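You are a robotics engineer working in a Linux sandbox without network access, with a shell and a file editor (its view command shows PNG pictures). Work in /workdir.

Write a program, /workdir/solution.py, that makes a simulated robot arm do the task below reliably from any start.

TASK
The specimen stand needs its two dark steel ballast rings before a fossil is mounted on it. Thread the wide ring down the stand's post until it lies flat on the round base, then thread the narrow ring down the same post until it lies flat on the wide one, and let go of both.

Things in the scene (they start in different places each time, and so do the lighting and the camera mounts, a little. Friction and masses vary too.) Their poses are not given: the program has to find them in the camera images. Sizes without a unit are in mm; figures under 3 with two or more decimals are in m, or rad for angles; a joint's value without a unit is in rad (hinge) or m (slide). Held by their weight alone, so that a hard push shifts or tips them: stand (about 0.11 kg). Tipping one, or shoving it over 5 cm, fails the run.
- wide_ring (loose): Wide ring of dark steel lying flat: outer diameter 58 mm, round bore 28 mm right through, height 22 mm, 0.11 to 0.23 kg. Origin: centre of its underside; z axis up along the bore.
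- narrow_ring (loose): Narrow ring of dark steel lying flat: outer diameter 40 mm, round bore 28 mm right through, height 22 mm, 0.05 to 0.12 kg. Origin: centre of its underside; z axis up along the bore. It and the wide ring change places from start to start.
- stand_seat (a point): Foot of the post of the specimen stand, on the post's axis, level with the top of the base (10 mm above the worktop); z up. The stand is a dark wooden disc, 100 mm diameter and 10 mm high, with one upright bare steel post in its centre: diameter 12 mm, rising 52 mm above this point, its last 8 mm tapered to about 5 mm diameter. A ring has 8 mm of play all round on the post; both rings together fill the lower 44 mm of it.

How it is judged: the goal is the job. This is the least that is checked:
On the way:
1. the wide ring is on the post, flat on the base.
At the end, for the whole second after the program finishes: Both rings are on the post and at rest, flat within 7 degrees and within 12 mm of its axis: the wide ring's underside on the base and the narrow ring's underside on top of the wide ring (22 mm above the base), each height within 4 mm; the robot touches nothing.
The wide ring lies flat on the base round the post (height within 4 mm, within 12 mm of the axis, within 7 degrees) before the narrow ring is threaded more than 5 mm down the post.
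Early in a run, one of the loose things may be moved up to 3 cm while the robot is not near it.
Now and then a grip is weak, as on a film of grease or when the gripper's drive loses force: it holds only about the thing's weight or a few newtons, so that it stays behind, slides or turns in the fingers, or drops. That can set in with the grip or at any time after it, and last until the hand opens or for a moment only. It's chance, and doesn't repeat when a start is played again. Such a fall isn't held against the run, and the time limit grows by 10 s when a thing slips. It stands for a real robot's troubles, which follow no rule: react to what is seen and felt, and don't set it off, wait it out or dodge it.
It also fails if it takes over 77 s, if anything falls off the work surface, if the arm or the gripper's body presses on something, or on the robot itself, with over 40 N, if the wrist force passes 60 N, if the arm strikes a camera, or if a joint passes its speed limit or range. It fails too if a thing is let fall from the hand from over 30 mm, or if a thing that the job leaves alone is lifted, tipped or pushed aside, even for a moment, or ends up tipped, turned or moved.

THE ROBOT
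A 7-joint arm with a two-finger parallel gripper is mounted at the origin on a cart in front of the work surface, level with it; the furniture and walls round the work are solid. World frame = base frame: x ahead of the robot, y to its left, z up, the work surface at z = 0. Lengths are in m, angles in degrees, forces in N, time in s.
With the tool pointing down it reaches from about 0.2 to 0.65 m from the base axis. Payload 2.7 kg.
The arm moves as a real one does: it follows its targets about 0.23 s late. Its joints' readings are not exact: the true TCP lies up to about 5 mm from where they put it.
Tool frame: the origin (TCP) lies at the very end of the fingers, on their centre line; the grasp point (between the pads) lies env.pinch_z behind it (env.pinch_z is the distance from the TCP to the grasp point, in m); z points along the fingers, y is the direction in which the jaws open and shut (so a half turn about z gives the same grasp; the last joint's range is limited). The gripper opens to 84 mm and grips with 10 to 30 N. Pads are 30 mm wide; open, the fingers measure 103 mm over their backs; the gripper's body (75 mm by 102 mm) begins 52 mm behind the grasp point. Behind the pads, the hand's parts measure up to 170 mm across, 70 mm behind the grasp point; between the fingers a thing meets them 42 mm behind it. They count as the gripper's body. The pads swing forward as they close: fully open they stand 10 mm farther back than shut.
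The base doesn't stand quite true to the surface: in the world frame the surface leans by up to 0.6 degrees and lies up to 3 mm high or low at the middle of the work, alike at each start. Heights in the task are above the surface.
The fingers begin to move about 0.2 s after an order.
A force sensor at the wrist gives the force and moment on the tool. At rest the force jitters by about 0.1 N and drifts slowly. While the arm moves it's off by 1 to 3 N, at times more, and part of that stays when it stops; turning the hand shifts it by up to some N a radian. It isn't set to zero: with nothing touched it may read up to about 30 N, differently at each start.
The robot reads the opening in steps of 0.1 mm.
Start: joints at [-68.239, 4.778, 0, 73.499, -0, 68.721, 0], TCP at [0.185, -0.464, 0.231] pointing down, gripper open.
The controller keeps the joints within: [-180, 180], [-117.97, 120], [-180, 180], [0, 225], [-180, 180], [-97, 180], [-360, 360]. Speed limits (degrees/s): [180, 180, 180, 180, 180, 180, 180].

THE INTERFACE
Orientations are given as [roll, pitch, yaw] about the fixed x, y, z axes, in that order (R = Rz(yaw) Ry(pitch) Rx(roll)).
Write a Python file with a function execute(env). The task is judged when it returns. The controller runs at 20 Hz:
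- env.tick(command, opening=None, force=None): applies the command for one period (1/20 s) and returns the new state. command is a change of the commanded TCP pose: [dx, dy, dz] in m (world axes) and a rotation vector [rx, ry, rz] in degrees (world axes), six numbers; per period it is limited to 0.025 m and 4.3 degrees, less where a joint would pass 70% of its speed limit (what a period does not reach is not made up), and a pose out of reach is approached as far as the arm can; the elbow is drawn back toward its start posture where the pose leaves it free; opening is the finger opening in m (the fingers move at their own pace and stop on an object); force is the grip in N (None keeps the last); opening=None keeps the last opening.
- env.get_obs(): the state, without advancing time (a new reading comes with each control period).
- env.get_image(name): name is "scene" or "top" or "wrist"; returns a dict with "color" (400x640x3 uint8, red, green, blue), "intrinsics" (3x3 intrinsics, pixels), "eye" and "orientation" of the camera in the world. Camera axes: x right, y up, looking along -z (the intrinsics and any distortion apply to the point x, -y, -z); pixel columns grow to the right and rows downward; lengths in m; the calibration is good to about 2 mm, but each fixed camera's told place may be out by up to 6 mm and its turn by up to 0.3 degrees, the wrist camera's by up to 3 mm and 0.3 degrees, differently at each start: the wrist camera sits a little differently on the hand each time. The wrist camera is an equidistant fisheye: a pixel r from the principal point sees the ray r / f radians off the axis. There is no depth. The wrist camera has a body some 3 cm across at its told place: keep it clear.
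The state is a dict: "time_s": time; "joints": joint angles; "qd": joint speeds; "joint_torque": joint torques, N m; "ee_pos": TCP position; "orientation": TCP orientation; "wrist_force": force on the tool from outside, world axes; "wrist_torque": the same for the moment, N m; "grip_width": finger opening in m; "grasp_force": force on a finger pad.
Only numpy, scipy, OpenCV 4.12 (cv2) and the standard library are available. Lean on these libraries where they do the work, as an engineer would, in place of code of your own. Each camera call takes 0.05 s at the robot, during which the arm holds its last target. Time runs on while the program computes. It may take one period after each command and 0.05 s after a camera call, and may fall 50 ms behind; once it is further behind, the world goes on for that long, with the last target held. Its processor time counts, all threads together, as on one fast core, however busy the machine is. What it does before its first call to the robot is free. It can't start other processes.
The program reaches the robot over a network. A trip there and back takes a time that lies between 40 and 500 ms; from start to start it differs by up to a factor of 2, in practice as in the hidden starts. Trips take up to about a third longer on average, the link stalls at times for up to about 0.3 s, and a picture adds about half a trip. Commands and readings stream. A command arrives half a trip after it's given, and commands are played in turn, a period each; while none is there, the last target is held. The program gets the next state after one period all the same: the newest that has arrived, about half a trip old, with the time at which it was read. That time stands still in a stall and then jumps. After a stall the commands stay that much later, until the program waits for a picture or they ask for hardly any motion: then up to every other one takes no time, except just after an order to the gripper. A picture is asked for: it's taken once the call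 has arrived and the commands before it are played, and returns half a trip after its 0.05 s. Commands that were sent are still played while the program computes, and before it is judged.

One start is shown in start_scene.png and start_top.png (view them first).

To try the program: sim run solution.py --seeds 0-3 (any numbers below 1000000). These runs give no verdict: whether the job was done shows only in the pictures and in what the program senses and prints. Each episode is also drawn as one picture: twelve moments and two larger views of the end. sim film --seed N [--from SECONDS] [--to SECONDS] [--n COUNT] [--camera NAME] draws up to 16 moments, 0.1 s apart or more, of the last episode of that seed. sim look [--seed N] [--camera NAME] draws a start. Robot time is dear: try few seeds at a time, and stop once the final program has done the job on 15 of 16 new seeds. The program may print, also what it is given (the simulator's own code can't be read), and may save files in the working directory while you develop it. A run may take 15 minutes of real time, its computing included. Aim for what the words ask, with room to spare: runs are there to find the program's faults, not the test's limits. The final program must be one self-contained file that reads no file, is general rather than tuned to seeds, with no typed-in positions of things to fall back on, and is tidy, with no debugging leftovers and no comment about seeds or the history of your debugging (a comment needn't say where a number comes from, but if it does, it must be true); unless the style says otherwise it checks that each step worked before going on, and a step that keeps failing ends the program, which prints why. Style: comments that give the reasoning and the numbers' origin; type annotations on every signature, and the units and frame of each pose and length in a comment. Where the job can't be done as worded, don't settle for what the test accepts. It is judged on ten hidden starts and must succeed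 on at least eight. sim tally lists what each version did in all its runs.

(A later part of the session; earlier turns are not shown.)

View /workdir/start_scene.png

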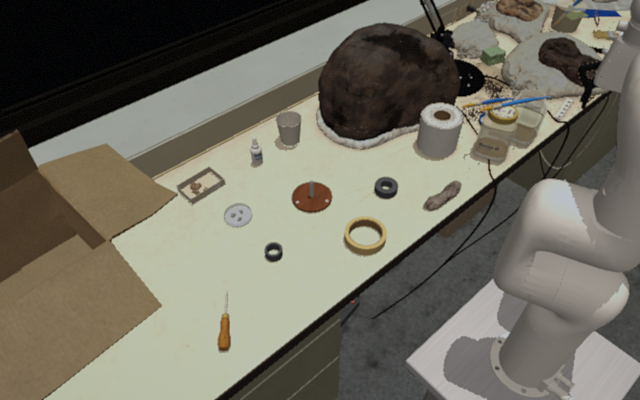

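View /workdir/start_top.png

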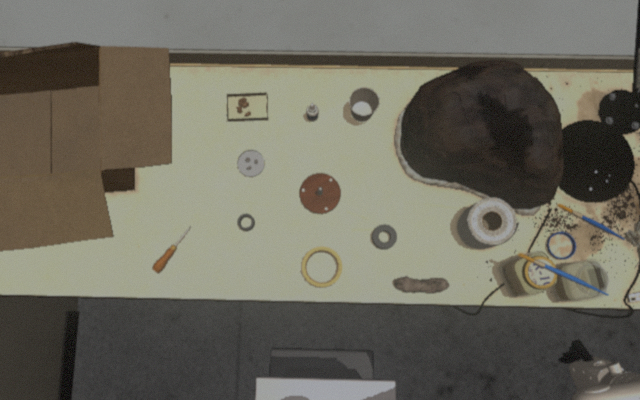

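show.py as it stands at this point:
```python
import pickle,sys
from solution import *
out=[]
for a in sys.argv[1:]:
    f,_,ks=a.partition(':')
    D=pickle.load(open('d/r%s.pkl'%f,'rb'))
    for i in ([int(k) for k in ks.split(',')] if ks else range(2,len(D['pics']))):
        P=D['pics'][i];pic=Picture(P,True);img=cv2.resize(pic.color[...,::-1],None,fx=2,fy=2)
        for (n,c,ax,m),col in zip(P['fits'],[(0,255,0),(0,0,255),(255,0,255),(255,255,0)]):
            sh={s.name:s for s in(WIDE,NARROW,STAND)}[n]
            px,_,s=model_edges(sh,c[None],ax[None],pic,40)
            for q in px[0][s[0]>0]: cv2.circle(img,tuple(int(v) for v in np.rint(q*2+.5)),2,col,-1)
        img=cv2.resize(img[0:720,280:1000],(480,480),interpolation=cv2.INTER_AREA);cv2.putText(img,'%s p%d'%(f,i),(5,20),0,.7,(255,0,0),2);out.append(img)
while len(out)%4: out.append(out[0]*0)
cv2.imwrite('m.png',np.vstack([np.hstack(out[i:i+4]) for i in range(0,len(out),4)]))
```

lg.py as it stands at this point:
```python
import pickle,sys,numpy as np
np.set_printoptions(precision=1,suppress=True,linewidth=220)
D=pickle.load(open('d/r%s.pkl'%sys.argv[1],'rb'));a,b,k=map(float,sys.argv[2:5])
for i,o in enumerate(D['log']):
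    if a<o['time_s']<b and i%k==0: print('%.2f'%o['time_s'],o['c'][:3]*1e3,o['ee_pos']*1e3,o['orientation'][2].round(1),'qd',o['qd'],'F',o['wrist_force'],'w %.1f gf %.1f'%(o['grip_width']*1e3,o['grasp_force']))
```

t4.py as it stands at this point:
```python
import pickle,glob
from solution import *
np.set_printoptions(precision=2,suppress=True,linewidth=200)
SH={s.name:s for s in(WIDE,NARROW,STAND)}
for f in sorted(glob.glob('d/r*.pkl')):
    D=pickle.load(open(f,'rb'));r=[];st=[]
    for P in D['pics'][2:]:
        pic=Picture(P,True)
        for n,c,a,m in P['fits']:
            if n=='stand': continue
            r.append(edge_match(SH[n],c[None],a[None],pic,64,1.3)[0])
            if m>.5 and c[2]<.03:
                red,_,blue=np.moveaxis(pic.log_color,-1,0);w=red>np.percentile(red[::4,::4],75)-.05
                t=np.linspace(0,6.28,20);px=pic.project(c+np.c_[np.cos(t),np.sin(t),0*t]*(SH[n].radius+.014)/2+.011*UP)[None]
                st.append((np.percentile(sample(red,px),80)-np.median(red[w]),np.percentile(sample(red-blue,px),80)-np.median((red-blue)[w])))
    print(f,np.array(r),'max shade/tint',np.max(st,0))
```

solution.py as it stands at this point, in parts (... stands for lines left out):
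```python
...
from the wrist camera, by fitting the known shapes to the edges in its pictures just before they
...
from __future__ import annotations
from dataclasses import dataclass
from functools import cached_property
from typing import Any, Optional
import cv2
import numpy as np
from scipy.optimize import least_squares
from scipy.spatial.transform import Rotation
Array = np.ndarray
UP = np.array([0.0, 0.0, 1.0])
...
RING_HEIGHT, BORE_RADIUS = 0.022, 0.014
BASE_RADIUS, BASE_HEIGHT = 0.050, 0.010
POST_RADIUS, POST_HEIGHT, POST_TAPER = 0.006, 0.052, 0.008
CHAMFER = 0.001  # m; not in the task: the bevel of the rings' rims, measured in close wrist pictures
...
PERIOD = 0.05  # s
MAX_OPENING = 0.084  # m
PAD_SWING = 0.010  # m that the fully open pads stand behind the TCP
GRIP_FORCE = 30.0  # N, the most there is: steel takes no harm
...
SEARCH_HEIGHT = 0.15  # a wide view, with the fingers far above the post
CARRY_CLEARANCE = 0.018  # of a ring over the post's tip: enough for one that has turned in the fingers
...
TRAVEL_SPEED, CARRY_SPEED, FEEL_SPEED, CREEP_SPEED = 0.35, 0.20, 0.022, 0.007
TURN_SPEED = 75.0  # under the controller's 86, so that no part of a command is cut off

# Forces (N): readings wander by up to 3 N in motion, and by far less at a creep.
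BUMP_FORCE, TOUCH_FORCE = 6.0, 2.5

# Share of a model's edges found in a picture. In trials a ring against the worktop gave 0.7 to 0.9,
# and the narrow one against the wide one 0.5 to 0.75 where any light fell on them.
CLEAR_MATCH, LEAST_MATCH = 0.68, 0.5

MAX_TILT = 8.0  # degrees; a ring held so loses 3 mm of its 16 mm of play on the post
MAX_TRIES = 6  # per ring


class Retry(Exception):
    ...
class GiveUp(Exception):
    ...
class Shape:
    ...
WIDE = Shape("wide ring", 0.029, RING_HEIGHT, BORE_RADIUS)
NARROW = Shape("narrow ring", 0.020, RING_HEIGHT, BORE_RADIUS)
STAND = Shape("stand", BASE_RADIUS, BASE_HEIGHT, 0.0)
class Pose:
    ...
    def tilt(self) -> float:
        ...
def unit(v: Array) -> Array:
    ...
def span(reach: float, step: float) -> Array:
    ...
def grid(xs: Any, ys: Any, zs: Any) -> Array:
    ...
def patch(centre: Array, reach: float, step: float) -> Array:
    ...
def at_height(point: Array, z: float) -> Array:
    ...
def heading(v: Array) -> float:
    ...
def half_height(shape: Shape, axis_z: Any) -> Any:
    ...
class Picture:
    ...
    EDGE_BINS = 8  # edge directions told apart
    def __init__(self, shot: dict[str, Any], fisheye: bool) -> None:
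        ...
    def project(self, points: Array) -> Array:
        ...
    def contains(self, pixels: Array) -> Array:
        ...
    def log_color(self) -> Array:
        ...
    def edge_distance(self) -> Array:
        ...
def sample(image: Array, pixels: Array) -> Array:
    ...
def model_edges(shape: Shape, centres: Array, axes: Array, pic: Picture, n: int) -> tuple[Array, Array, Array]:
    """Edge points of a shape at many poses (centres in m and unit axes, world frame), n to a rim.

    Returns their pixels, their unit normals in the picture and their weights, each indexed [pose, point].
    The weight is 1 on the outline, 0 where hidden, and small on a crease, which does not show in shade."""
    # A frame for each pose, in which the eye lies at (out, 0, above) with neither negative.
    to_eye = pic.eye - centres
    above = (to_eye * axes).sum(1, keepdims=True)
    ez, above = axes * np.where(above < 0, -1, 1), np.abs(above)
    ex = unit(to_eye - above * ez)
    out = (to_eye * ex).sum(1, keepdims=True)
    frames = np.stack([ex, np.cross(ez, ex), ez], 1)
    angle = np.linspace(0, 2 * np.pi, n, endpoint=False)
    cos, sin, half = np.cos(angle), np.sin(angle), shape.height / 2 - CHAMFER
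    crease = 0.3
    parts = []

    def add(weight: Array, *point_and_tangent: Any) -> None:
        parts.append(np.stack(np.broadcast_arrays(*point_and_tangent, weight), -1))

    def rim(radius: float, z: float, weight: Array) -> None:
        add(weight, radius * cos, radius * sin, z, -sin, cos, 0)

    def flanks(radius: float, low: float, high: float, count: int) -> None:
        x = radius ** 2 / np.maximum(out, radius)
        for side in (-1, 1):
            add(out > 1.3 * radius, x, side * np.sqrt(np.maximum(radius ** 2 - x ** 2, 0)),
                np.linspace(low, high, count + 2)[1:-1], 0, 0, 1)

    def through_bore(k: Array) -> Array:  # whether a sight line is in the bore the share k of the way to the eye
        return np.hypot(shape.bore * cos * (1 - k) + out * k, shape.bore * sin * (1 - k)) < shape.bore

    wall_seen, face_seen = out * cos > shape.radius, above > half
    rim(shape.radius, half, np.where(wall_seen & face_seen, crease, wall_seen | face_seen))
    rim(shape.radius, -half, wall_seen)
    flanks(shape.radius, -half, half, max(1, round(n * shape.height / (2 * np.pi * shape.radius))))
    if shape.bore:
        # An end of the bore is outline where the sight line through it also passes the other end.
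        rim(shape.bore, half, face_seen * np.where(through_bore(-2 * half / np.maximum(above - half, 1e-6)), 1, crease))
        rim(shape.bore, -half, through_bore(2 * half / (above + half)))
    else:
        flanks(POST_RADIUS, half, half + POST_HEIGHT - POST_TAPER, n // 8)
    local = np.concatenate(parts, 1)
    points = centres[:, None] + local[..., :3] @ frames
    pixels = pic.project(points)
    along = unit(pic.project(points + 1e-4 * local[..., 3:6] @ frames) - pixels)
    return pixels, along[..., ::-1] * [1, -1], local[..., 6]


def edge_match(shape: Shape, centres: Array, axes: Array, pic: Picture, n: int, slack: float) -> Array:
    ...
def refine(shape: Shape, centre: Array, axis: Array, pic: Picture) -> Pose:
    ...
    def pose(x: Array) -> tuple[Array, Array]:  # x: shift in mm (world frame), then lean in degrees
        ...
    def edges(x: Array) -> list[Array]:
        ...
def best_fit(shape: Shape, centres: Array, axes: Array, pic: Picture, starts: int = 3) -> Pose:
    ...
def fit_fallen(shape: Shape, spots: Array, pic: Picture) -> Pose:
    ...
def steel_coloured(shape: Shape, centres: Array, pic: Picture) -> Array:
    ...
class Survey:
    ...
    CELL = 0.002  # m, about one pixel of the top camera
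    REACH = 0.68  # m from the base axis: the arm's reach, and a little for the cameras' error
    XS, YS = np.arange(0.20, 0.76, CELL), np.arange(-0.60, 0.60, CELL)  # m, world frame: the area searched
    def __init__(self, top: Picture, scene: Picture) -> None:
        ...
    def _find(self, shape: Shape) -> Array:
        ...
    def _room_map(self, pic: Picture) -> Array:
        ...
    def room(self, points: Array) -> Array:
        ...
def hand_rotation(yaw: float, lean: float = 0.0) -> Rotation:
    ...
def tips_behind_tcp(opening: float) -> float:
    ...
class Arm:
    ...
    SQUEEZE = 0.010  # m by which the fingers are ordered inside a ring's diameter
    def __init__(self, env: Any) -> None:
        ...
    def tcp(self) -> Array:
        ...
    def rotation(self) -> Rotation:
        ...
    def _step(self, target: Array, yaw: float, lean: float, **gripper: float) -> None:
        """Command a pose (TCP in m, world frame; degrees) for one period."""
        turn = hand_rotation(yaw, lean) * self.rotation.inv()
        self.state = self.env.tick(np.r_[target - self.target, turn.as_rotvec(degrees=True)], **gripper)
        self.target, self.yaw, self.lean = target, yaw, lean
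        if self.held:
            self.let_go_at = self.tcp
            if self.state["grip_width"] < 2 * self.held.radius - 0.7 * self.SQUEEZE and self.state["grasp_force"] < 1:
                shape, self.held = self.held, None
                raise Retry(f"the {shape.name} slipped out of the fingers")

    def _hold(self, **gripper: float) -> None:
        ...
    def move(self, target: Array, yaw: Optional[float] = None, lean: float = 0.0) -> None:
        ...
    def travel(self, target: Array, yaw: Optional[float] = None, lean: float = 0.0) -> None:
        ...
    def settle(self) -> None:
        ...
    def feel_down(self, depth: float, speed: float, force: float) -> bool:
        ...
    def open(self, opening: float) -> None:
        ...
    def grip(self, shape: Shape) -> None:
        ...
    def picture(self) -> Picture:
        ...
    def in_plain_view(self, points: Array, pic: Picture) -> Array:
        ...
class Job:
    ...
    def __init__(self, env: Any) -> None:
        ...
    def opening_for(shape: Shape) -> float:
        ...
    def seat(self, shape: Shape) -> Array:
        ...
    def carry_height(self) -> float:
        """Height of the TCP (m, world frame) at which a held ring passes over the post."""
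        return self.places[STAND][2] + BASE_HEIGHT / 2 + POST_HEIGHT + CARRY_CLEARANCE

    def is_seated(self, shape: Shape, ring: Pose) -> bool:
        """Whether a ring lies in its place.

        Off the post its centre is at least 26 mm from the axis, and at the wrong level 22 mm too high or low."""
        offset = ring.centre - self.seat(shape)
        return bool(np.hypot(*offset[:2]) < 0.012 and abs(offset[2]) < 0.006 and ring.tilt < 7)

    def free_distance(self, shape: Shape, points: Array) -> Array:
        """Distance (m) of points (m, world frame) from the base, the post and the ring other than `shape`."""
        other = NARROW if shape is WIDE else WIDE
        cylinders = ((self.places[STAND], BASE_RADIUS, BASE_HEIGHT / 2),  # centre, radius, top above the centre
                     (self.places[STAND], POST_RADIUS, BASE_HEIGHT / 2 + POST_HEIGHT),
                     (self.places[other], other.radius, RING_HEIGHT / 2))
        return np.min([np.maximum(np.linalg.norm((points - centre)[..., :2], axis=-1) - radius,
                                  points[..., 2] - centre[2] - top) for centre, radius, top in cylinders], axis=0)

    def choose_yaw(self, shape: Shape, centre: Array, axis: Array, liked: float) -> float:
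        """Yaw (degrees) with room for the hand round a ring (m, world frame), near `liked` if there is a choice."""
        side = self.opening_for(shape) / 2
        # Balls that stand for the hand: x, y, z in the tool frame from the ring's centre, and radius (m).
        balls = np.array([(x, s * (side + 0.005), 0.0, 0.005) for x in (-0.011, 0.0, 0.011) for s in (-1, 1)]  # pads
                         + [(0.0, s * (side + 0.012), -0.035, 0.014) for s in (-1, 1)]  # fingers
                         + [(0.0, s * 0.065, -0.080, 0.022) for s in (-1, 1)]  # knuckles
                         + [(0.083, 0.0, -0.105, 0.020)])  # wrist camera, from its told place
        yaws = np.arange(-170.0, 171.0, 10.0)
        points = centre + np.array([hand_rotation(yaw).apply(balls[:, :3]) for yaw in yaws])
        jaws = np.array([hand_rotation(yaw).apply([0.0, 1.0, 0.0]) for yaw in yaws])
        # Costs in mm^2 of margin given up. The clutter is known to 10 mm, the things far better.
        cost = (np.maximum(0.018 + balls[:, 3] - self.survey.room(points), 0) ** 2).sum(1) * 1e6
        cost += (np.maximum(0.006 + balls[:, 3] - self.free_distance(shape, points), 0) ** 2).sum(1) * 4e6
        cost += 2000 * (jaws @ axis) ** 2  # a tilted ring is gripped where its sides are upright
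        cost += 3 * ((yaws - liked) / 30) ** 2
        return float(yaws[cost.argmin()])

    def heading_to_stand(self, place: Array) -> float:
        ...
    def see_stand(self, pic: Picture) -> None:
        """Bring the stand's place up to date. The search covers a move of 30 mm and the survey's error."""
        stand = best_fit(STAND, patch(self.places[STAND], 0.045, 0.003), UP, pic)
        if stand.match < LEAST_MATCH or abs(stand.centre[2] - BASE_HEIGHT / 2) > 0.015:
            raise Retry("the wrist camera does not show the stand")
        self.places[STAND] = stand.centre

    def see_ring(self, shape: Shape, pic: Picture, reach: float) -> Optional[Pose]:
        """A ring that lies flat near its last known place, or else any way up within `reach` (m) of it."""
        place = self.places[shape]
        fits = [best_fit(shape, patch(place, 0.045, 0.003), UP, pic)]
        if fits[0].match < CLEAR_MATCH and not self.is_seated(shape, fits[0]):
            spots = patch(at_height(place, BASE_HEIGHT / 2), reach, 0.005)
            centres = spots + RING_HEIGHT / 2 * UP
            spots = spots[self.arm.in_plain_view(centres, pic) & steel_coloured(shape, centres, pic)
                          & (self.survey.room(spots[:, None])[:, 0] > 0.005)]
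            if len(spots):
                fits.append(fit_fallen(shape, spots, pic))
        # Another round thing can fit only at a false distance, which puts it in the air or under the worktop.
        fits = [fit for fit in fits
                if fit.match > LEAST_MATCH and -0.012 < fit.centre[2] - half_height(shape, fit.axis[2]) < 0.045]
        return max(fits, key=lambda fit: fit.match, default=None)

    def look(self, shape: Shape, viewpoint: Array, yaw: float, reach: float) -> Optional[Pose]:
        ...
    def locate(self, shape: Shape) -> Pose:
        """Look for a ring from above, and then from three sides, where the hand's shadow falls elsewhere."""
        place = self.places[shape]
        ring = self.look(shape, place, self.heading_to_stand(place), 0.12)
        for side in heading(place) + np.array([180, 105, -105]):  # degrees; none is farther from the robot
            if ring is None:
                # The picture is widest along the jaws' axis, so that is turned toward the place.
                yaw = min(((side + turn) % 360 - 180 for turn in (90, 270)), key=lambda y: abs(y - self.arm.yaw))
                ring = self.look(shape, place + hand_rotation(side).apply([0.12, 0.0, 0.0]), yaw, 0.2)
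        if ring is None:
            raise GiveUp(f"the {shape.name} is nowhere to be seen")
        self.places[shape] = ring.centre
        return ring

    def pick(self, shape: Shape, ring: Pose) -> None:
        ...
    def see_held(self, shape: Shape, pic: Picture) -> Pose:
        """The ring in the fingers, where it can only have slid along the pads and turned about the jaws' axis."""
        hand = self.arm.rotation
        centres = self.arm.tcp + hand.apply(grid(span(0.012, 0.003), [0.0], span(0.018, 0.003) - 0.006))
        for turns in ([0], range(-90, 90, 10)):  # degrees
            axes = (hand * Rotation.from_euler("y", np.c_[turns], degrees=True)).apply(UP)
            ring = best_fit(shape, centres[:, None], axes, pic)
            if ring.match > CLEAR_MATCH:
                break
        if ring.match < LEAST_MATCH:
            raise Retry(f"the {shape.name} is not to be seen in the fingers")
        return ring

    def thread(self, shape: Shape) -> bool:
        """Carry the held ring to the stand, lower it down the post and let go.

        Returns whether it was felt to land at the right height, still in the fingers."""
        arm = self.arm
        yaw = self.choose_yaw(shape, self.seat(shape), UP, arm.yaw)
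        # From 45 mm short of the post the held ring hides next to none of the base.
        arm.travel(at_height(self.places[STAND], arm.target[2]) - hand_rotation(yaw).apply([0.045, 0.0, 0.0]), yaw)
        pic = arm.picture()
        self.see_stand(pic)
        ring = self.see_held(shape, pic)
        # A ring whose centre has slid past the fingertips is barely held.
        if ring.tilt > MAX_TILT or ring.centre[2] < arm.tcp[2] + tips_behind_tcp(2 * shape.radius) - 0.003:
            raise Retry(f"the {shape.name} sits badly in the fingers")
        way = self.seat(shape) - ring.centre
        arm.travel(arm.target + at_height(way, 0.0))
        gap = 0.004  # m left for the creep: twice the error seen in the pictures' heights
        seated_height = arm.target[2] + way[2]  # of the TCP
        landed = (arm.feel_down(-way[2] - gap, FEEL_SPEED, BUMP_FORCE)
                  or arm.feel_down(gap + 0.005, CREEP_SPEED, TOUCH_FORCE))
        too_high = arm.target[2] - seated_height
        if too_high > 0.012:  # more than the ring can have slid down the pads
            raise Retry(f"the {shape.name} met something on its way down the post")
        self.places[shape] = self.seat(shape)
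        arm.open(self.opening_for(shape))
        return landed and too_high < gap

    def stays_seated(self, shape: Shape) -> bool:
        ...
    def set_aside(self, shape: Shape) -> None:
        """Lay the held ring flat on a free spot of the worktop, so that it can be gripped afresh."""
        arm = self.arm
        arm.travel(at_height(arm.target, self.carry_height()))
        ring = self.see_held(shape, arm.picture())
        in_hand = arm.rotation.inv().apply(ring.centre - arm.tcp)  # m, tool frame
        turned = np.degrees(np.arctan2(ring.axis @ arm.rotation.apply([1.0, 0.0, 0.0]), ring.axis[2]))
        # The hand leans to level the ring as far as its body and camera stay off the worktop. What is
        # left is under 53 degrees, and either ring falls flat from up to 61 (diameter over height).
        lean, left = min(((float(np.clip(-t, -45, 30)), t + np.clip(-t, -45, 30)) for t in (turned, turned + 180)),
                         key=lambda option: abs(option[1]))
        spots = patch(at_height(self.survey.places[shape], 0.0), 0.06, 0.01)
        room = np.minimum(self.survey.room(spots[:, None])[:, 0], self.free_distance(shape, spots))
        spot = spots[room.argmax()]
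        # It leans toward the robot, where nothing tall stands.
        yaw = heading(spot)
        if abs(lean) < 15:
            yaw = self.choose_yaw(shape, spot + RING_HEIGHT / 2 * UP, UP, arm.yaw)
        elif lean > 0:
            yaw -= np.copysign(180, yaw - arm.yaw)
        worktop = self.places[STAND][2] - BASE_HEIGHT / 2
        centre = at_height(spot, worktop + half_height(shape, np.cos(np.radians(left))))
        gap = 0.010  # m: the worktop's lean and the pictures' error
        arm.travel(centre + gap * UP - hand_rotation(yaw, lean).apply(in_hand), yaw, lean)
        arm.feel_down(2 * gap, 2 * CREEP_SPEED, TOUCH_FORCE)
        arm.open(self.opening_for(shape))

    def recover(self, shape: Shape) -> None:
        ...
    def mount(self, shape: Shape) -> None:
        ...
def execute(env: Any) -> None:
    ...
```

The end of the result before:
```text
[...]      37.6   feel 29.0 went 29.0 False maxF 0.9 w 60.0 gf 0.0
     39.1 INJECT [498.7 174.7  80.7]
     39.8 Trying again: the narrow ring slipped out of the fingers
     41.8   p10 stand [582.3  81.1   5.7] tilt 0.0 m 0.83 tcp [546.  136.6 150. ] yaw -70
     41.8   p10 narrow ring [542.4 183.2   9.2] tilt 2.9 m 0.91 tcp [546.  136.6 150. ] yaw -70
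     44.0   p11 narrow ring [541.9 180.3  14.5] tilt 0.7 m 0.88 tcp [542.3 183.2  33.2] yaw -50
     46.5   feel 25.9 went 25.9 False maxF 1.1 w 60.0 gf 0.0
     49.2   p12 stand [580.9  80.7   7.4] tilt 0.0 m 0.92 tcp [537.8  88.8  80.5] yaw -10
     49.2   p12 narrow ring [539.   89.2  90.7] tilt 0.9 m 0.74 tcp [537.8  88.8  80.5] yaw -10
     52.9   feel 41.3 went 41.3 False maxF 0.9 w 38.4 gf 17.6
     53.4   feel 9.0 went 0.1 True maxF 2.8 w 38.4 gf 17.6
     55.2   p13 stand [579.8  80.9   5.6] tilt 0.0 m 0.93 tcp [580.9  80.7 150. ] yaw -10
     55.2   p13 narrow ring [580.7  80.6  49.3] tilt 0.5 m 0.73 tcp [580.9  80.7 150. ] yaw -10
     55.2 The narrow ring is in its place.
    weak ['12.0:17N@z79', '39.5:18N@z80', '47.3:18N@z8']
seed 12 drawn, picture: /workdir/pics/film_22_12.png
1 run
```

```bash
cd /workdir; python3 show.py 98088:5,11,12,13,14,15,16,17; python3 lg.py 98088 42.3 44.3 1
```

View /workdir/m.png

View /workdir/pics/film_20_3.png

```text
42.31 [ 0.   0.  -1.1] [546.6 -11.6  79.7] -70.0 qd [-1.4  0.4  1.5 -0.2 -0.7 -0.8  0.5] F [ 4.1 -0.  -0.4] w 39.0 gf 30.2
42.36 [ 0.   0.  -1.1] [546.7 -11.6  79.3] -70.0 qd [-1.3  0.9  1.5 -0.5 -0.7 -1.6  0.4] F [ 3.9 -0.1 -0.4] w 39.0 gf 30.2
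42.41 [ 0.   0.  -1.1] [546.7 -11.6  78.7] -70.0 qd [-1.3  1.4  1.4 -0.7 -0.7 -2.   0.4] F [ 4.3  0.4 -0.4] w 39.0 gf 30.2
42.46 [ 0.   0.  -1.1] [546.7 -11.6  77.9] -70.0 qd [-1.3  1.6  1.4 -0.7 -0.6 -2.3  0.4] F [ 4.5 -0.1 -0.9] w 39.0 gf 30.2
42.51 [ 0.   0.  -1.1] [546.7 -11.6  77. ] -70.0 qd [-1.3  1.8  1.4 -0.9 -0.6 -2.6  0.4] F [ 4.2 -0.7 -0.6] w 39.0 gf 30.2
42.56 [ 0.   0.  -1.1] [546.7 -11.7  76. ] -70.0 qd [-1.2  1.8  1.3 -0.9 -0.5 -2.8  0.3] F [ 4.1 -0.2 -0.4] w 39.0 gf 30.2
42.61 [ 0.   0.  -1.1] [546.6 -11.6  74.9] -70.0 qd [-1.3  2.   1.4 -0.9 -0.5 -2.8  0.3] F [ 3.8 -0.1 -0.4] w 39.0 gf 30.2
42.66 [ 0.   0.  -1.1] [546.6 -11.6  73.9] -70.0 qd [-1.2  2.   1.4 -0.9 -0.5 -2.9  0.4] F [ 4.   0.2 -0.1] w 39.0 gf 30.2
42.70 [ 0.   0.  -1.1] [546.6 -11.6  72.9] -70.0 qd [-1.2  2.   1.3 -0.9 -0.5 -2.9  0.3] F [ 3.8 -0.3 -0.2] w 39.0 gf 30.2
42.76 [ 0.   0.  -1.1] [546.6 -11.6  71.7] -70.0 qd [-1.2  2.1  1.3 -0.9 -0.5 -2.9  0.3] F [ 4.6 -0.1 -0.2] w 39.0 gf 30.2
42.81 [ 0.   0.  -1.1] [546.6 -11.7  70.6] -70.0 qd [-1.2  2.1  1.2 -0.9 -0.5 -3.   0.3] F [ 5.  -0.5 -0.6] w 39.0 gf 30.2
42.86 [ 0.   0.  -1.1] [546.6 -11.6  69.5] -70.0 qd [-1.2  2.1  1.3 -0.9 -0.5 -3.   0.4] F [ 4.3 -0.  -1.1] w 39.0 gf 30.2
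42.91 [ 0.   0.  -1.1] [546.6 -11.6  68.4] -70.0 qd [-1.1  1.9  1.3 -0.7 -0.5 -3.1  0.3] F [ 4.2 -0.   0.5] w 43.3 gf 0.0
42.96 [ 0.   0.  -1.1] [546.7 -11.6  67.5] -70.0 qd [-1.1  2.   1.2 -0.7 -0.4 -3.1  0.3] F [4.6 0.5 0. ] w 44.0 gf 0.0
43.01 [ 0.   0.  -1.1] [546.8 -11.6  66.5] -70.0 qd [-1.1  2.   1.3 -0.8 -0.5 -3.   0.4] F [ 3.5 -0.3 -0.1] w 44.0 gf 0.0
43.06 [ 0.   0.  -1.1] [546.8 -11.6  65.4] -70.0 qd [-1.   2.1  1.2 -0.8 -0.4 -3.   0.3] F [ 3.6  0.  -0. ] w 44.0 gf 0.0
43.11 [ 0.   0.  -1.1] [546.8 -11.6  64.3] -70.0 qd [-1.   2.1  1.2 -0.9 -0.4 -3.   0.3] F [ 4.4 -0.2  0.2] w 44.0 gf 0.0
43.16 [ 0.   0.  -1.1] [546.8 -11.7  63.2] -70.0 qd [-1.   2.1  1.2 -0.8 -0.4 -3.   0.3] F [4.4 0.2 0.6] w 39.2 gf 0.0
43.20 [ 0.   0.  -1.1] [546.8 -11.6  62.3] -70.0 qd [-1.   2.2  1.1 -0.8 -0.5 -2.9  0.3] F [4.4 0.1 1. ] w 33.1 gf 0.0
43.26 [ 0.   0.  -1.1] [546.8 -11.6  61. ] -70.0 qd [-0.9  2.2  1.1 -0.9 -0.4 -3.   0.3] F [ 4.6 -0.2  0.7] w 30.0 gf 0.0
43.31 [0. 0. 0.] [546.8 -11.6  59.9] -70.0 qd [-1.   2.2  1.1 -0.8 -0.4 -3.   0.3] F [4.1 0.1 1. ] w 30.0 gf 0.0
43.36 [0. 0. 0.] [547.2 -11.6  59.2] -70.0 qd [-0.8  0.7  1.2  0.3 -0.4 -3.4  0.2] F [1.8 0.3 9.3] w 30.0 gf 4.5
43.40 [0. 0. 0.] [547.8 -11.6  59.1] -70.0 qd [-0.9  0.8  1.   0.2 -0.4 -3.   0.2] F [ 1.2 -0.4 10.4] w 30.0 gf 5.0
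43.46 [0. 0. 0.] [548.3 -11.5  58.9] -70.0 qd [-0.9  0.5  0.9  0.1 -0.4 -2.8  0.3] F [-1.5 -0.5 16.1] w 29.9 gf 7.7
43.51 [0. 0. 0.] [548.9 -11.5  58.8] -70.0 qd [-0.9  0.6  1.   0.1 -0.4 -3.   0.3] F [-1.9 -0.1 18.6] w 29.9 gf 9.2
43.55 [0. 0. 0.] [549.3 -11.6  58.7] -70.0 qd [-0.9  0.5  1.   0.1 -0.4 -2.5  0.4] F [-2.1  0.2 19.9] w 29.9 gf 9.8
43.61 [0. 0. 0.] [549.9 -11.6  58.7] -70.0 qd [-0.8  0.3  0.9  0.  -0.4 -1.6  0.3] F [-2.  -0.  21.1] w 29.9 gf 10.4
43.66 [0. 0. 0.] [550.  -11.8  58.5] -70.0 qd [-1.1  0.9  0.5 -0.7 -0.5 -2.4  0.3] F [-1.4 -2.  17.1] w 34.7 gf 8.3
43.71 [0. 0. 0.] [549.8 -12.1  57.9] -70.0 qd [-1.   1.1  0.6 -0.9 -0.4 -1.9  0.3] F [-1.5 -2.  14.2] w 42.1 gf 7.0
43.76 [0. 0. 0.] [549.4 -12.3  57.1] -70.1 qd [-0.9  1.4  0.8 -1.1 -0.4 -1.5  0.3] F [-0.1 -1.4 10.4] w 49.6 gf 4.8
43.81 [0. 0. 0.] [548.7 -12.3  56.1] -70.1 qd [-0.7  1.7  0.9 -1.3 -0.4 -1.1  0.3] F [ 1.  -1.1  4.8] w 57.2 gf 2.3
43.86 [0. 0. 0.] [548.4 -12.3  55.3] -70.1 qd [-0.8  0.   0.7 -0.  -0.4  0.1  0.3] F [-0.7 -1.6 11.7] w 60.0 gf 5.9
43.91 [0.  0.  1.6] [548.4 -12.3  55.3] -70.1 qd [-0.7  0.   0.8 -0.  -0.4 -0.1  0.3] F [ 0.4 -1.2  9.8] w 60.0 gf 4.8
43.96 [0.  0.  4.6] [548.4 -12.3  55.3] -70.1 qd [-0.7 -0.   0.8  0.  -0.5 -0.   0.3] F [ 0.3 -1.2 10.1] w 60.0 gf 4.9
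44.01 [0. 0. 7.] [548.5 -12.3  55.4] -70.1 qd [-0.6  0.   0.7  0.  -0.4  0.   0.3] F [ 0.2 -1.2 10.1] w 60.0 gf 4.9
44.06 [0.  0.  8.8] [548.4 -12.2  55.3] -70.1 qd [-0.6 -0.   0.8 -0.1 -0.4 -0.   0.3] F [ 0.3 -1.1 10.2] w 60.0 gf 5.0
44.11 [ 0.   0.  10.1] [548.4 -12.3  55.4] -70.1 qd [-0.6 -0.1  0.6  0.  -0.4  0.2  0.3] F [ 0.4 -1.2  9.8] w 60.0 gf 4.8
44.17 [ 0.   0.  10.9] [548.3 -12.3  55.5] -70.1 qd [-0.6 -0.5  0.7  0.  -0.5  1.6  0.4] F [ 2.7 -1.1  5.2] w 60.0 gf 2.6
44.21 [ 0.   0.  11.2] [547.9 -12.2  55.8] -70.1 qd [-0.3 -1.6  0.9  0.1 -0.4  5.   0.3] F [ 3.8  0.  -0.4] w 60.0 gf 0.0
44.25 [ 0.   0.  10.9] [547.2 -12.   56.6] -70.0 qd [-0.3 -4.2  0.8  0.9 -0.6  8.6  0.4] F [ 3.8 -0.  -0.4] w 60.0 gf 0.0
```

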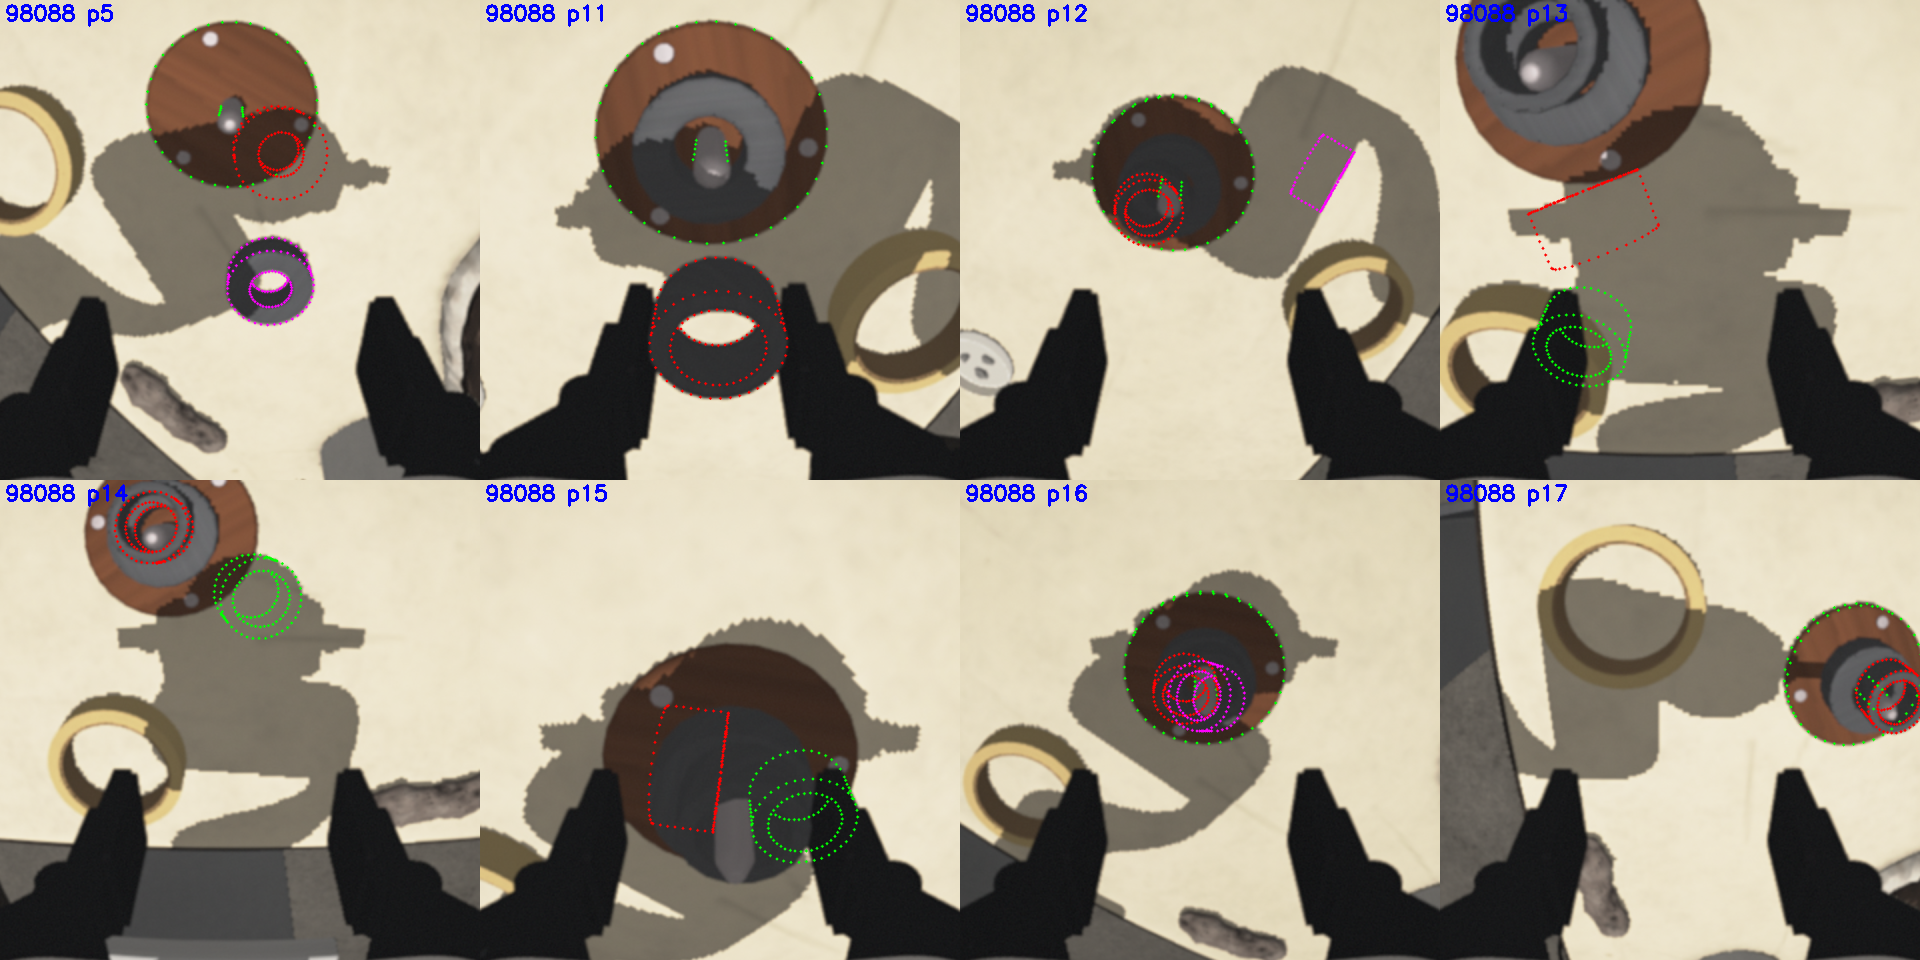

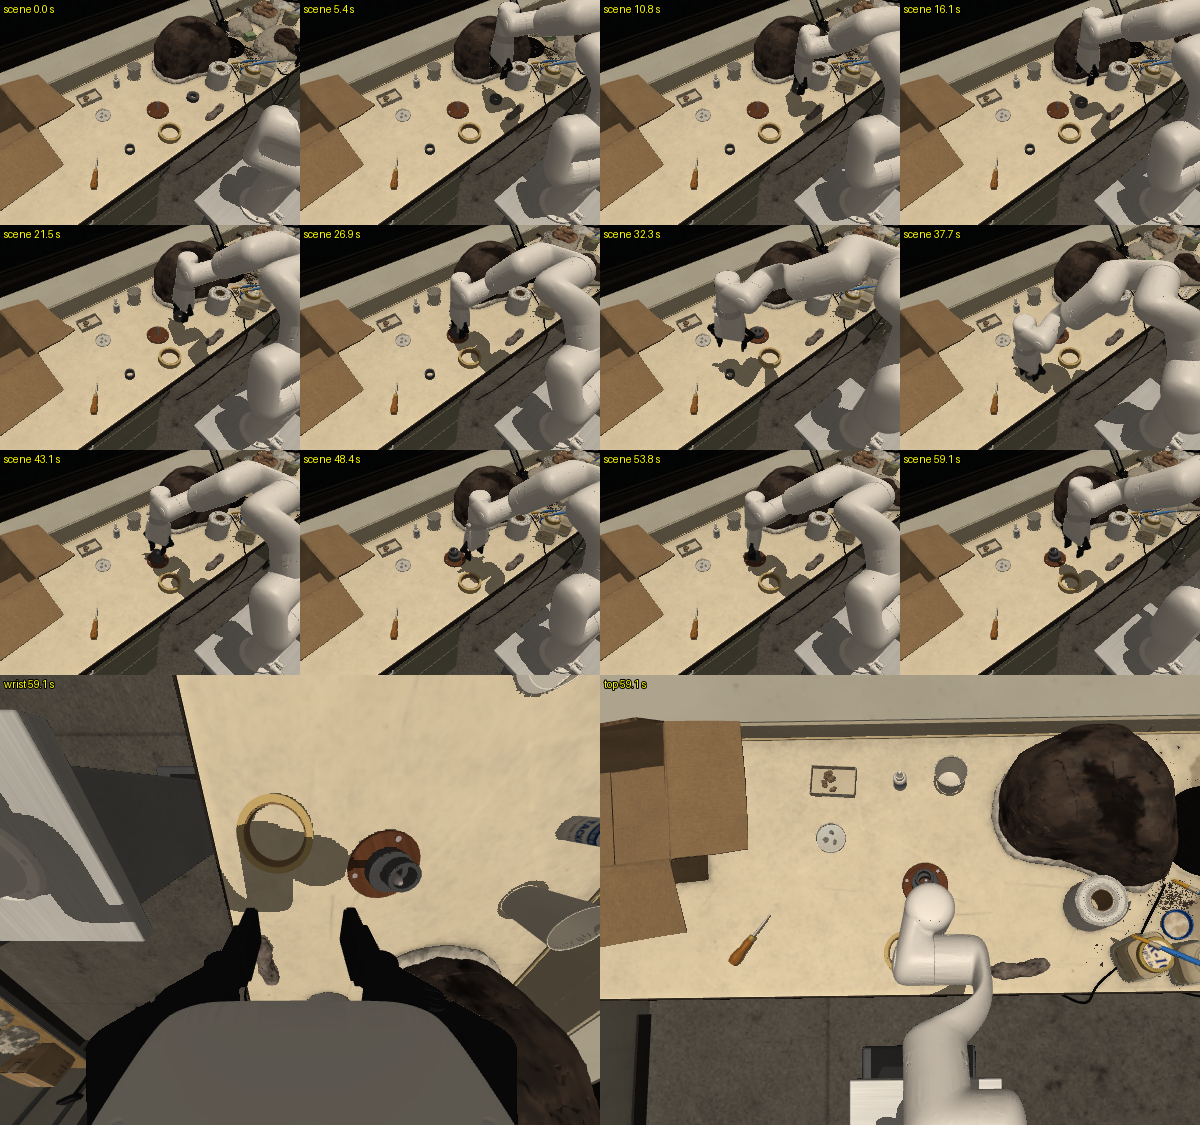

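```bash
cd /workdir; python3 - <<'E'
s=open('solution.py').read()
def rep(a,b):
    global s
    assert s.count(a)==1,a
    s=s.replace(a,b)
rep('''    along = unit(pic.project(points + 1e-4 * local[..., 3:6] @ frames) - pixels)
    return pixels, along[..., ::-1] * [1, -1], local[..., 6]
''','''    along = pic.project(points + 1e-4 * local[..., 3:6] @ frames) - pixels
    return pixels, unit(along)[..., ::-1] * [1, -1], local[..., 6] * np.linalg.norm(along, axis=-1)
''')
rep('''    The weight is 1 on the outline, 0 where hidden, and small on a crease, which does not show in shade."""''',
'''    A weight goes with the edge's length in the picture. It is 0 where the edge is hidden, and less on a
    crease than on the outline, since creases do not show in shade."""''')
rep('''                shape, self.held = self.held, None
''','''                shape, self.held = self.held, None
                # Back off at once: on the way down, the narrowed fingers would land on the fallen ring.
                self._step(at_height(target, max(target[2], min(self.tcp[2] + 0.005, target[2] + 0.02))), yaw, lean)
''')
rep("np.hypot(*offset[:2]) < 0.012 and abs(offset[2]) < 0.006 and ring.tilt < 7)","np.hypot(*offset[:2]) < 0.014 and abs(offset[2]) < 0.008 and ring.tilt < 7)")
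rep('''        Off the post its centre is at least 26 mm from the axis, and at the wrong level 22 mm too high or low."""''',
'''        On the post its centre is within 8 mm of the axis and off it at least 26 mm away, and at the wrong
        level it is 22 mm too high or low. The bounds lie between, with room for the pictures' error."""''')
i=s.index('    def free_distance');j=s.index('    def choose_yaw')
s=s[:i]+'''    def cylinders(self, shape: Shape) -> list[tuple[Array, float, float]]:
        """The base, the ring other than `shape`, and the post: centre, radius and top of each (m, world frame)."""
        other = NARROW if shape is WIDE else WIDE
        stand, ring = self.places[STAND], self.places[other]
        return [(stand, BASE_RADIUS, stand[2] + BASE_HEIGHT / 2), (ring, other.radius, ring[2] + RING_HEIGHT / 2),
                (stand, POST_RADIUS, stand[2] + BASE_HEIGHT / 2 + POST_HEIGHT)]

    def free_distance(self, shape: Shape, points: Array) -> Array:
        """Distance (m) of points (m, world frame) from the stand and from the ring other than `shape`."""
        return np.min([np.maximum(np.linalg.norm((points - centre)[..., :2], axis=-1) - radius, points[..., 2] - top)
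                       for centre, radius, top in self.cylinders(shape)], axis=0)

    def support(self, shape: Shape, points: Array) -> Array:
        """Height (m, world frame) of what a ring would lie on at each of the points (m, world frame)."""
        worktop = self.places[STAND][2] - BASE_HEIGHT / 2
        return np.max([np.where(np.linalg.norm((points - centre)[..., :2], axis=-1) < radius, top, worktop)
                       for centre, radius, top in self.cylinders(shape)[:2]], axis=0)

'''+s[j:]
i=s.index('    def see_ring');j=s.index('    def look(')
s=s[:i]+'''    def could_rest(self, shape: Shape, ring: Pose) -> bool:
        """Whether a pose is neither in the air nor sunk into something, as a false match's mostly is."""
        support = self.support(shape, ring.centre)
        lowest = ring.centre[2] - half_height(shape, ring.axis[2])
        return bool(ring.centre[2] - RING_HEIGHT / 2 > support - 0.012 and lowest < support + 0.022)

    def see_ring(self, shape: Shape, pic: Picture, reach: float) -> Optional[Pose]:
        """A ring that is seated, or flat near its last known place, or any way up within `reach` (m) of that."""
        place = self.places[shape]
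        if np.hypot(*(place - self.places[STAND])[:2]) < BASE_RADIUS:
            ring = best_fit(shape, patch(self.seat(shape), 0.009, 0.003), UP, pic)
            if ring.match > LEAST_MATCH and self.is_seated(shape, ring):
                return ring
        ring = best_fit(shape, patch(place, 0.045, 0.003), UP, pic)
        if ring.match > CLEAR_MATCH and self.could_rest(shape, ring):
            return ring
        spots = patch(place, reach, 0.005)
        spots[:, 2] = self.support(shape, spots)
        centres = spots + RING_HEIGHT / 2 * UP
        spots = spots[self.arm.in_plain_view(centres, pic) & steel_coloured(shape, centres, pic)
                      & (self.survey.room(spots[:, None])[:, 0] > 0.005)]
        fits = [ring, fit_fallen(shape, spots, pic)] if len(spots) else [ring]
        return max((fit for fit in fits if fit.match > FAIR_MATCH and self.could_rest(shape, fit)),
                   key=lambda fit: fit.match, default=None)

'''+s[j:]
rep('''CLEAR_MATCH, LEAST_MATCH = 0.68, 0.5''','''# The wider a search, the better its false matches (up to 0.5), so the more is asked of it.
CLEAR_MATCH, FAIR_MATCH, LEAST_MATCH = 0.68, 0.6, 0.5''')
rep('''        if ring.match < LEAST_MATCH:
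            raise Retry(f"the {shape.name} is not to be seen in the fingers")
        return ring
''','''        return ring
''')
rep('''        # A ring whose centre has slid''','''        if ring.match < LEAST_MATCH:
            raise Retry(f"the {shape.name} is not to be seen in the fingers")
        # A ring whose centre has slid''')
rep('''        in_hand = arm.rotation''','''        if ring.match < LEAST_MATCH:  # it is felt but not seen, so the way down is left to the touch
            ring = Pose(arm.tcp, UP, 0.0)
        in_hand = arm.rotation''')
rep('''        worktop = self.places[STAND][2] - BASE_HEIGHT / 2
        centre = at_height(spot, worktop + half_height(''','''        centre = at_height(spot, self.support(shape, spot) + half_height(''')
rep("arm.feel_down(2 * gap, 2 * CREEP_SPEED","arm.feel_down(3 * gap, 2 * CREEP_SPEED")
open('solution.py','w').write(s)
E
python3 t4.py
cat > side.py <<'E'
# test rig: first put a ring into a bad state, then let the job's own code deal with it
def _exec(env):
    job=Job(env);a=job.arm;shape=SH
    if shape is NARROW: job.seat=lambda sh:Job.seat(job,WIDE)
    ring=job.locate(shape);yaw=heading(ring.centre)
    a.open(job.opening_for(shape))
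    rot=hand_rotation(yaw,L0)
    g=ring.centre+rot.apply([0,0,.001])+.003*UP
    a.travel(g+.04*UP,yaw,L0);a.travel(g,yaw,L0);a.grip(shape);a.travel(at_height(g,.08),yaw,L0)
    if MODE=='side':
        a.travel(at_height(g,.08),yaw,32); a.travel(at_height(g,shape.radius+.012),yaw,32);a.feel_down(.03,.012,2.5);a.open(job.opening_for(shape));a.move(a.target+.06*UP,lean=32)
    else:
        try: job.thread(shape)
        except Retry as t: print('retry',t); job.recover(shape)
    print('--- mount');job.mount(shape);print('done')
E
mk(){ cat solution.py wrap.py side.py > dbg.py; echo "$1" >> dbg.py; }
mk "SH,L0,MODE=NARROW,-45,'side'"; sim run dbg.py --seeds 13
mk "SH,L0,MODE=WIDE,-45,'side'"; sim run dbg.py --seeds 3
mk "SH,L0,MODE=WIDE,25,'held'"; sim run dbg.py --seeds 14
```

```text
d/r09318.pkl [0.89 0.75 0.9  0.79 0.72 0.83 0.88 0.87 0.91 0.87 0.72 0.72] max shade/tint [-0.77 -0.13]
d/r14395.pkl [0.9  0.82 0.75 0.73 0.82 0.9  0.82 0.82 0.76 0.76 0.55] max shade/tint [-0.97 -0.13]
d/r24219.pkl [0.88 0.81 0.84 0.83 0.87 0.83 0.73 0.74] max shade/tint [-0.77 -0.24]
d/r56787.pkl [0.92 0.83 0.77 0.81 0.93 0.89 0.79 0.63] max shade/tint [-0.73 -0.  ]
d/r64448.pkl [0.9  0.83 0.71 0.83 0.92 0.89 0.31 0.41 0.41 0.92 0.88 0.82 0.77] max shade/tint [-0.78 -0.2 ]
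d/r77637.pkl [0.88 0.82 0.7  0.82 0.9  0.88 0.72 0.74] max shade/tint [-0.72 -0.08]
d/r86561.pkl [0.89 0.8  0.73 0.83 0.91 0.78 0.68 0.73] max shade/tint [-0.71 -0.01]
d/r87796.pkl [0.9  0.8  0.71 0.83 0.91 0.9  0.77 0.66] max shade/tint [-0.84 -0.04]
d/r98088.pkl [0.85 0.77 0.14 0.23 0.18 0.87 0.78 0.72 0.76 0.85 0.8  0.74 0.23 0.44 0.19 0.22 0.19 0.68 0.2  0.22 0.21 0.38 0.69] max shade/tint [0.02 0.02]
seed 13: stopped at 10.35 s: the program stopped with an error, or used up its computing time (10.35 s, 0.22 s of it while the program computed)
  peaks (forces smoothed over 0.04 s; joint_speed as a share of its limit): {'wrist_N': 0.68, 'joint_speed': 0.69}
  printed:
    Traceback (most recent call last):
      File "/workdir/dbg.py", line 800, in execute
        try: _exec(E)
             ~~~~~^^^
      File "/workdir/dbg.py", line 815, in _exec
        a.travel(g+.04*UP,yaw,L0);a.travel(g,yaw,L0);a.grip(shape);a.travel(at_height(g,.08),yaw,L0)
        ~~~~~~~~^^^^^^^^^^^^^^^^^
      File "/workdir/dbg.py", line 435, in travel
        self.settle()
        ~~~~~~~~~~~^^
      File "/workdir/dbg.py", line 448, in settle
        raise Retry("the arm did not reach its target")
    program.Retry: the arm did not reach its target
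    d/r58604.pkl
      5.0   p2 narrow ring [461.2 242.9  11.7] tilt 1.4 m 0.93 tcp [452. 268. 150.] yaw -52
    weak []
seed 13 drawn, picture: /workdir/pics/film_23_13.png
1 run
seed 3: stopped at 10.12 s: the program stopped with an error, or used up its computing time (10.12 s, 0.2 s of it while the program computed)
  peaks (forces smoothed over 0.04 s; joint_speed as a share of its limit): {'wrist_N': 0.71, 'joint_speed': 0.69}
  printed:
    Traceback (most recent call last):
      File "/workdir/dbg.py", line 800, in execute
        try: _exec(E)
             ~~~~~^^^
      File "/workdir/dbg.py", line 815, in _exec
        a.travel(g+.04*UP,yaw,L0);a.travel(g,yaw,L0);a.grip(shape);a.travel(at_height(g,.08),yaw,L0)
        ~~~~~~~~^^^^^^^^^^^^^^^^^
      File "/workdir/dbg.py", line 435, in travel
        self.settle()
        ~~~~~~~~~~~^^
      File "/workdir/dbg.py", line 448, in settle
        raise Retry("the arm did not reach its target")
    program.Retry: the arm did not reach its target
    d/r98088.pkl
      4.5   p2 wide ring [ 481.8 -196.2    9.4] tilt 4.2 m 0.85 tcp [ 504. -196.  150.] yaw 76
    weak []
seed 3 drawn, picture: /workdir/pics/film_24_3.png
1 run
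seed 14: ran (41.43 s, 0.97 s of it while the program computed)
  peaks (forces smoothed over 0.04 s; joint_speed as a share of its limit): {'wrist_N': 10.63, 'joint_speed': 0.43}
  printed:
    d/r33508.pkl
      5.0   p2 wide ring [504.1 226.1  11.9] tilt 3.4 m 0.85 tcp [502. 232. 150.] yaw -65
     14.1   p3 stand [604.7  -0.1   7.6] tilt 0.0 m 0.95 tcp [561.3   2.2  79.5] yaw 10
     14.1   p3 wide ring [556.8   1.3  84.1] tilt 6.0 m 0.22 tcp [561.3   2.2  79.5] yaw 10
     14.1   p3 wide ring [556.4   1.1  80. ] tilt 24.9 m 0.68 tcp [561.3   2.2  79.5] yaw 10
     14.1 retry the wide ring sits badly in the fingers
     15.1   p4 wide ring [557.    1.1  87. ] tilt 9.6 m 0.25 tcp [561.4   2.2  82.1] yaw 10
     15.1   p4 wide ring [556.6   1.1  82.7] tilt 25.1 m 0.68 tcp [561.4   2.2  82.1] yaw 10
     20.9   feel 30.0 went 6.8 True maxF 5.6 w 55.3 gf 34.2
     21.4 --- mount
     24.7   p5 wide ring [476.4 203.8  11.3] tilt 3.4 m 0.86 tcp [478.7 200.4 150. ] yaw -58
     26.5   p6 wide ring [476.5 203.8  13.7] tilt 1.9 m 0.83 tcp [476.4 203.8  35.9] yaw -60
     28.9   feel 32.0 went 32.0 False maxF 1.3 w 78.0 gf 0.0
     32.2   p7 stand [605.9   3.3   7.7] tilt 0.0 m 0.90 tcp [581.8  38.9  82. ] yaw -60
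     32.2   p7 wide ring [581.7  38.3  92.5] tilt 0.9 m 0.79 tcp [581.8  38.9  82. ] yaw -60
     37.1   feel 64.8 went 64.8 False maxF 1.3 w 57.2 gf 31.9
     37.8   feel 9.0 went 2.3 True maxF 4.3 w 57.2 gf 32.2
     39.7   p8 stand [605.5   3.6   6.5] tilt 0.0 m 0.94 tcp [605.9   3.3 150. ] yaw -60
     39.7   p8 wide ring [606.6   3.3  24.2] tilt 0.6 m 0.76 tcp [605.9   3.3 150. ] yaw -60
     39.7 done
    weak []
seed 14 drawn, picture: /workdir/pics/film_25_14.png
1 run
```

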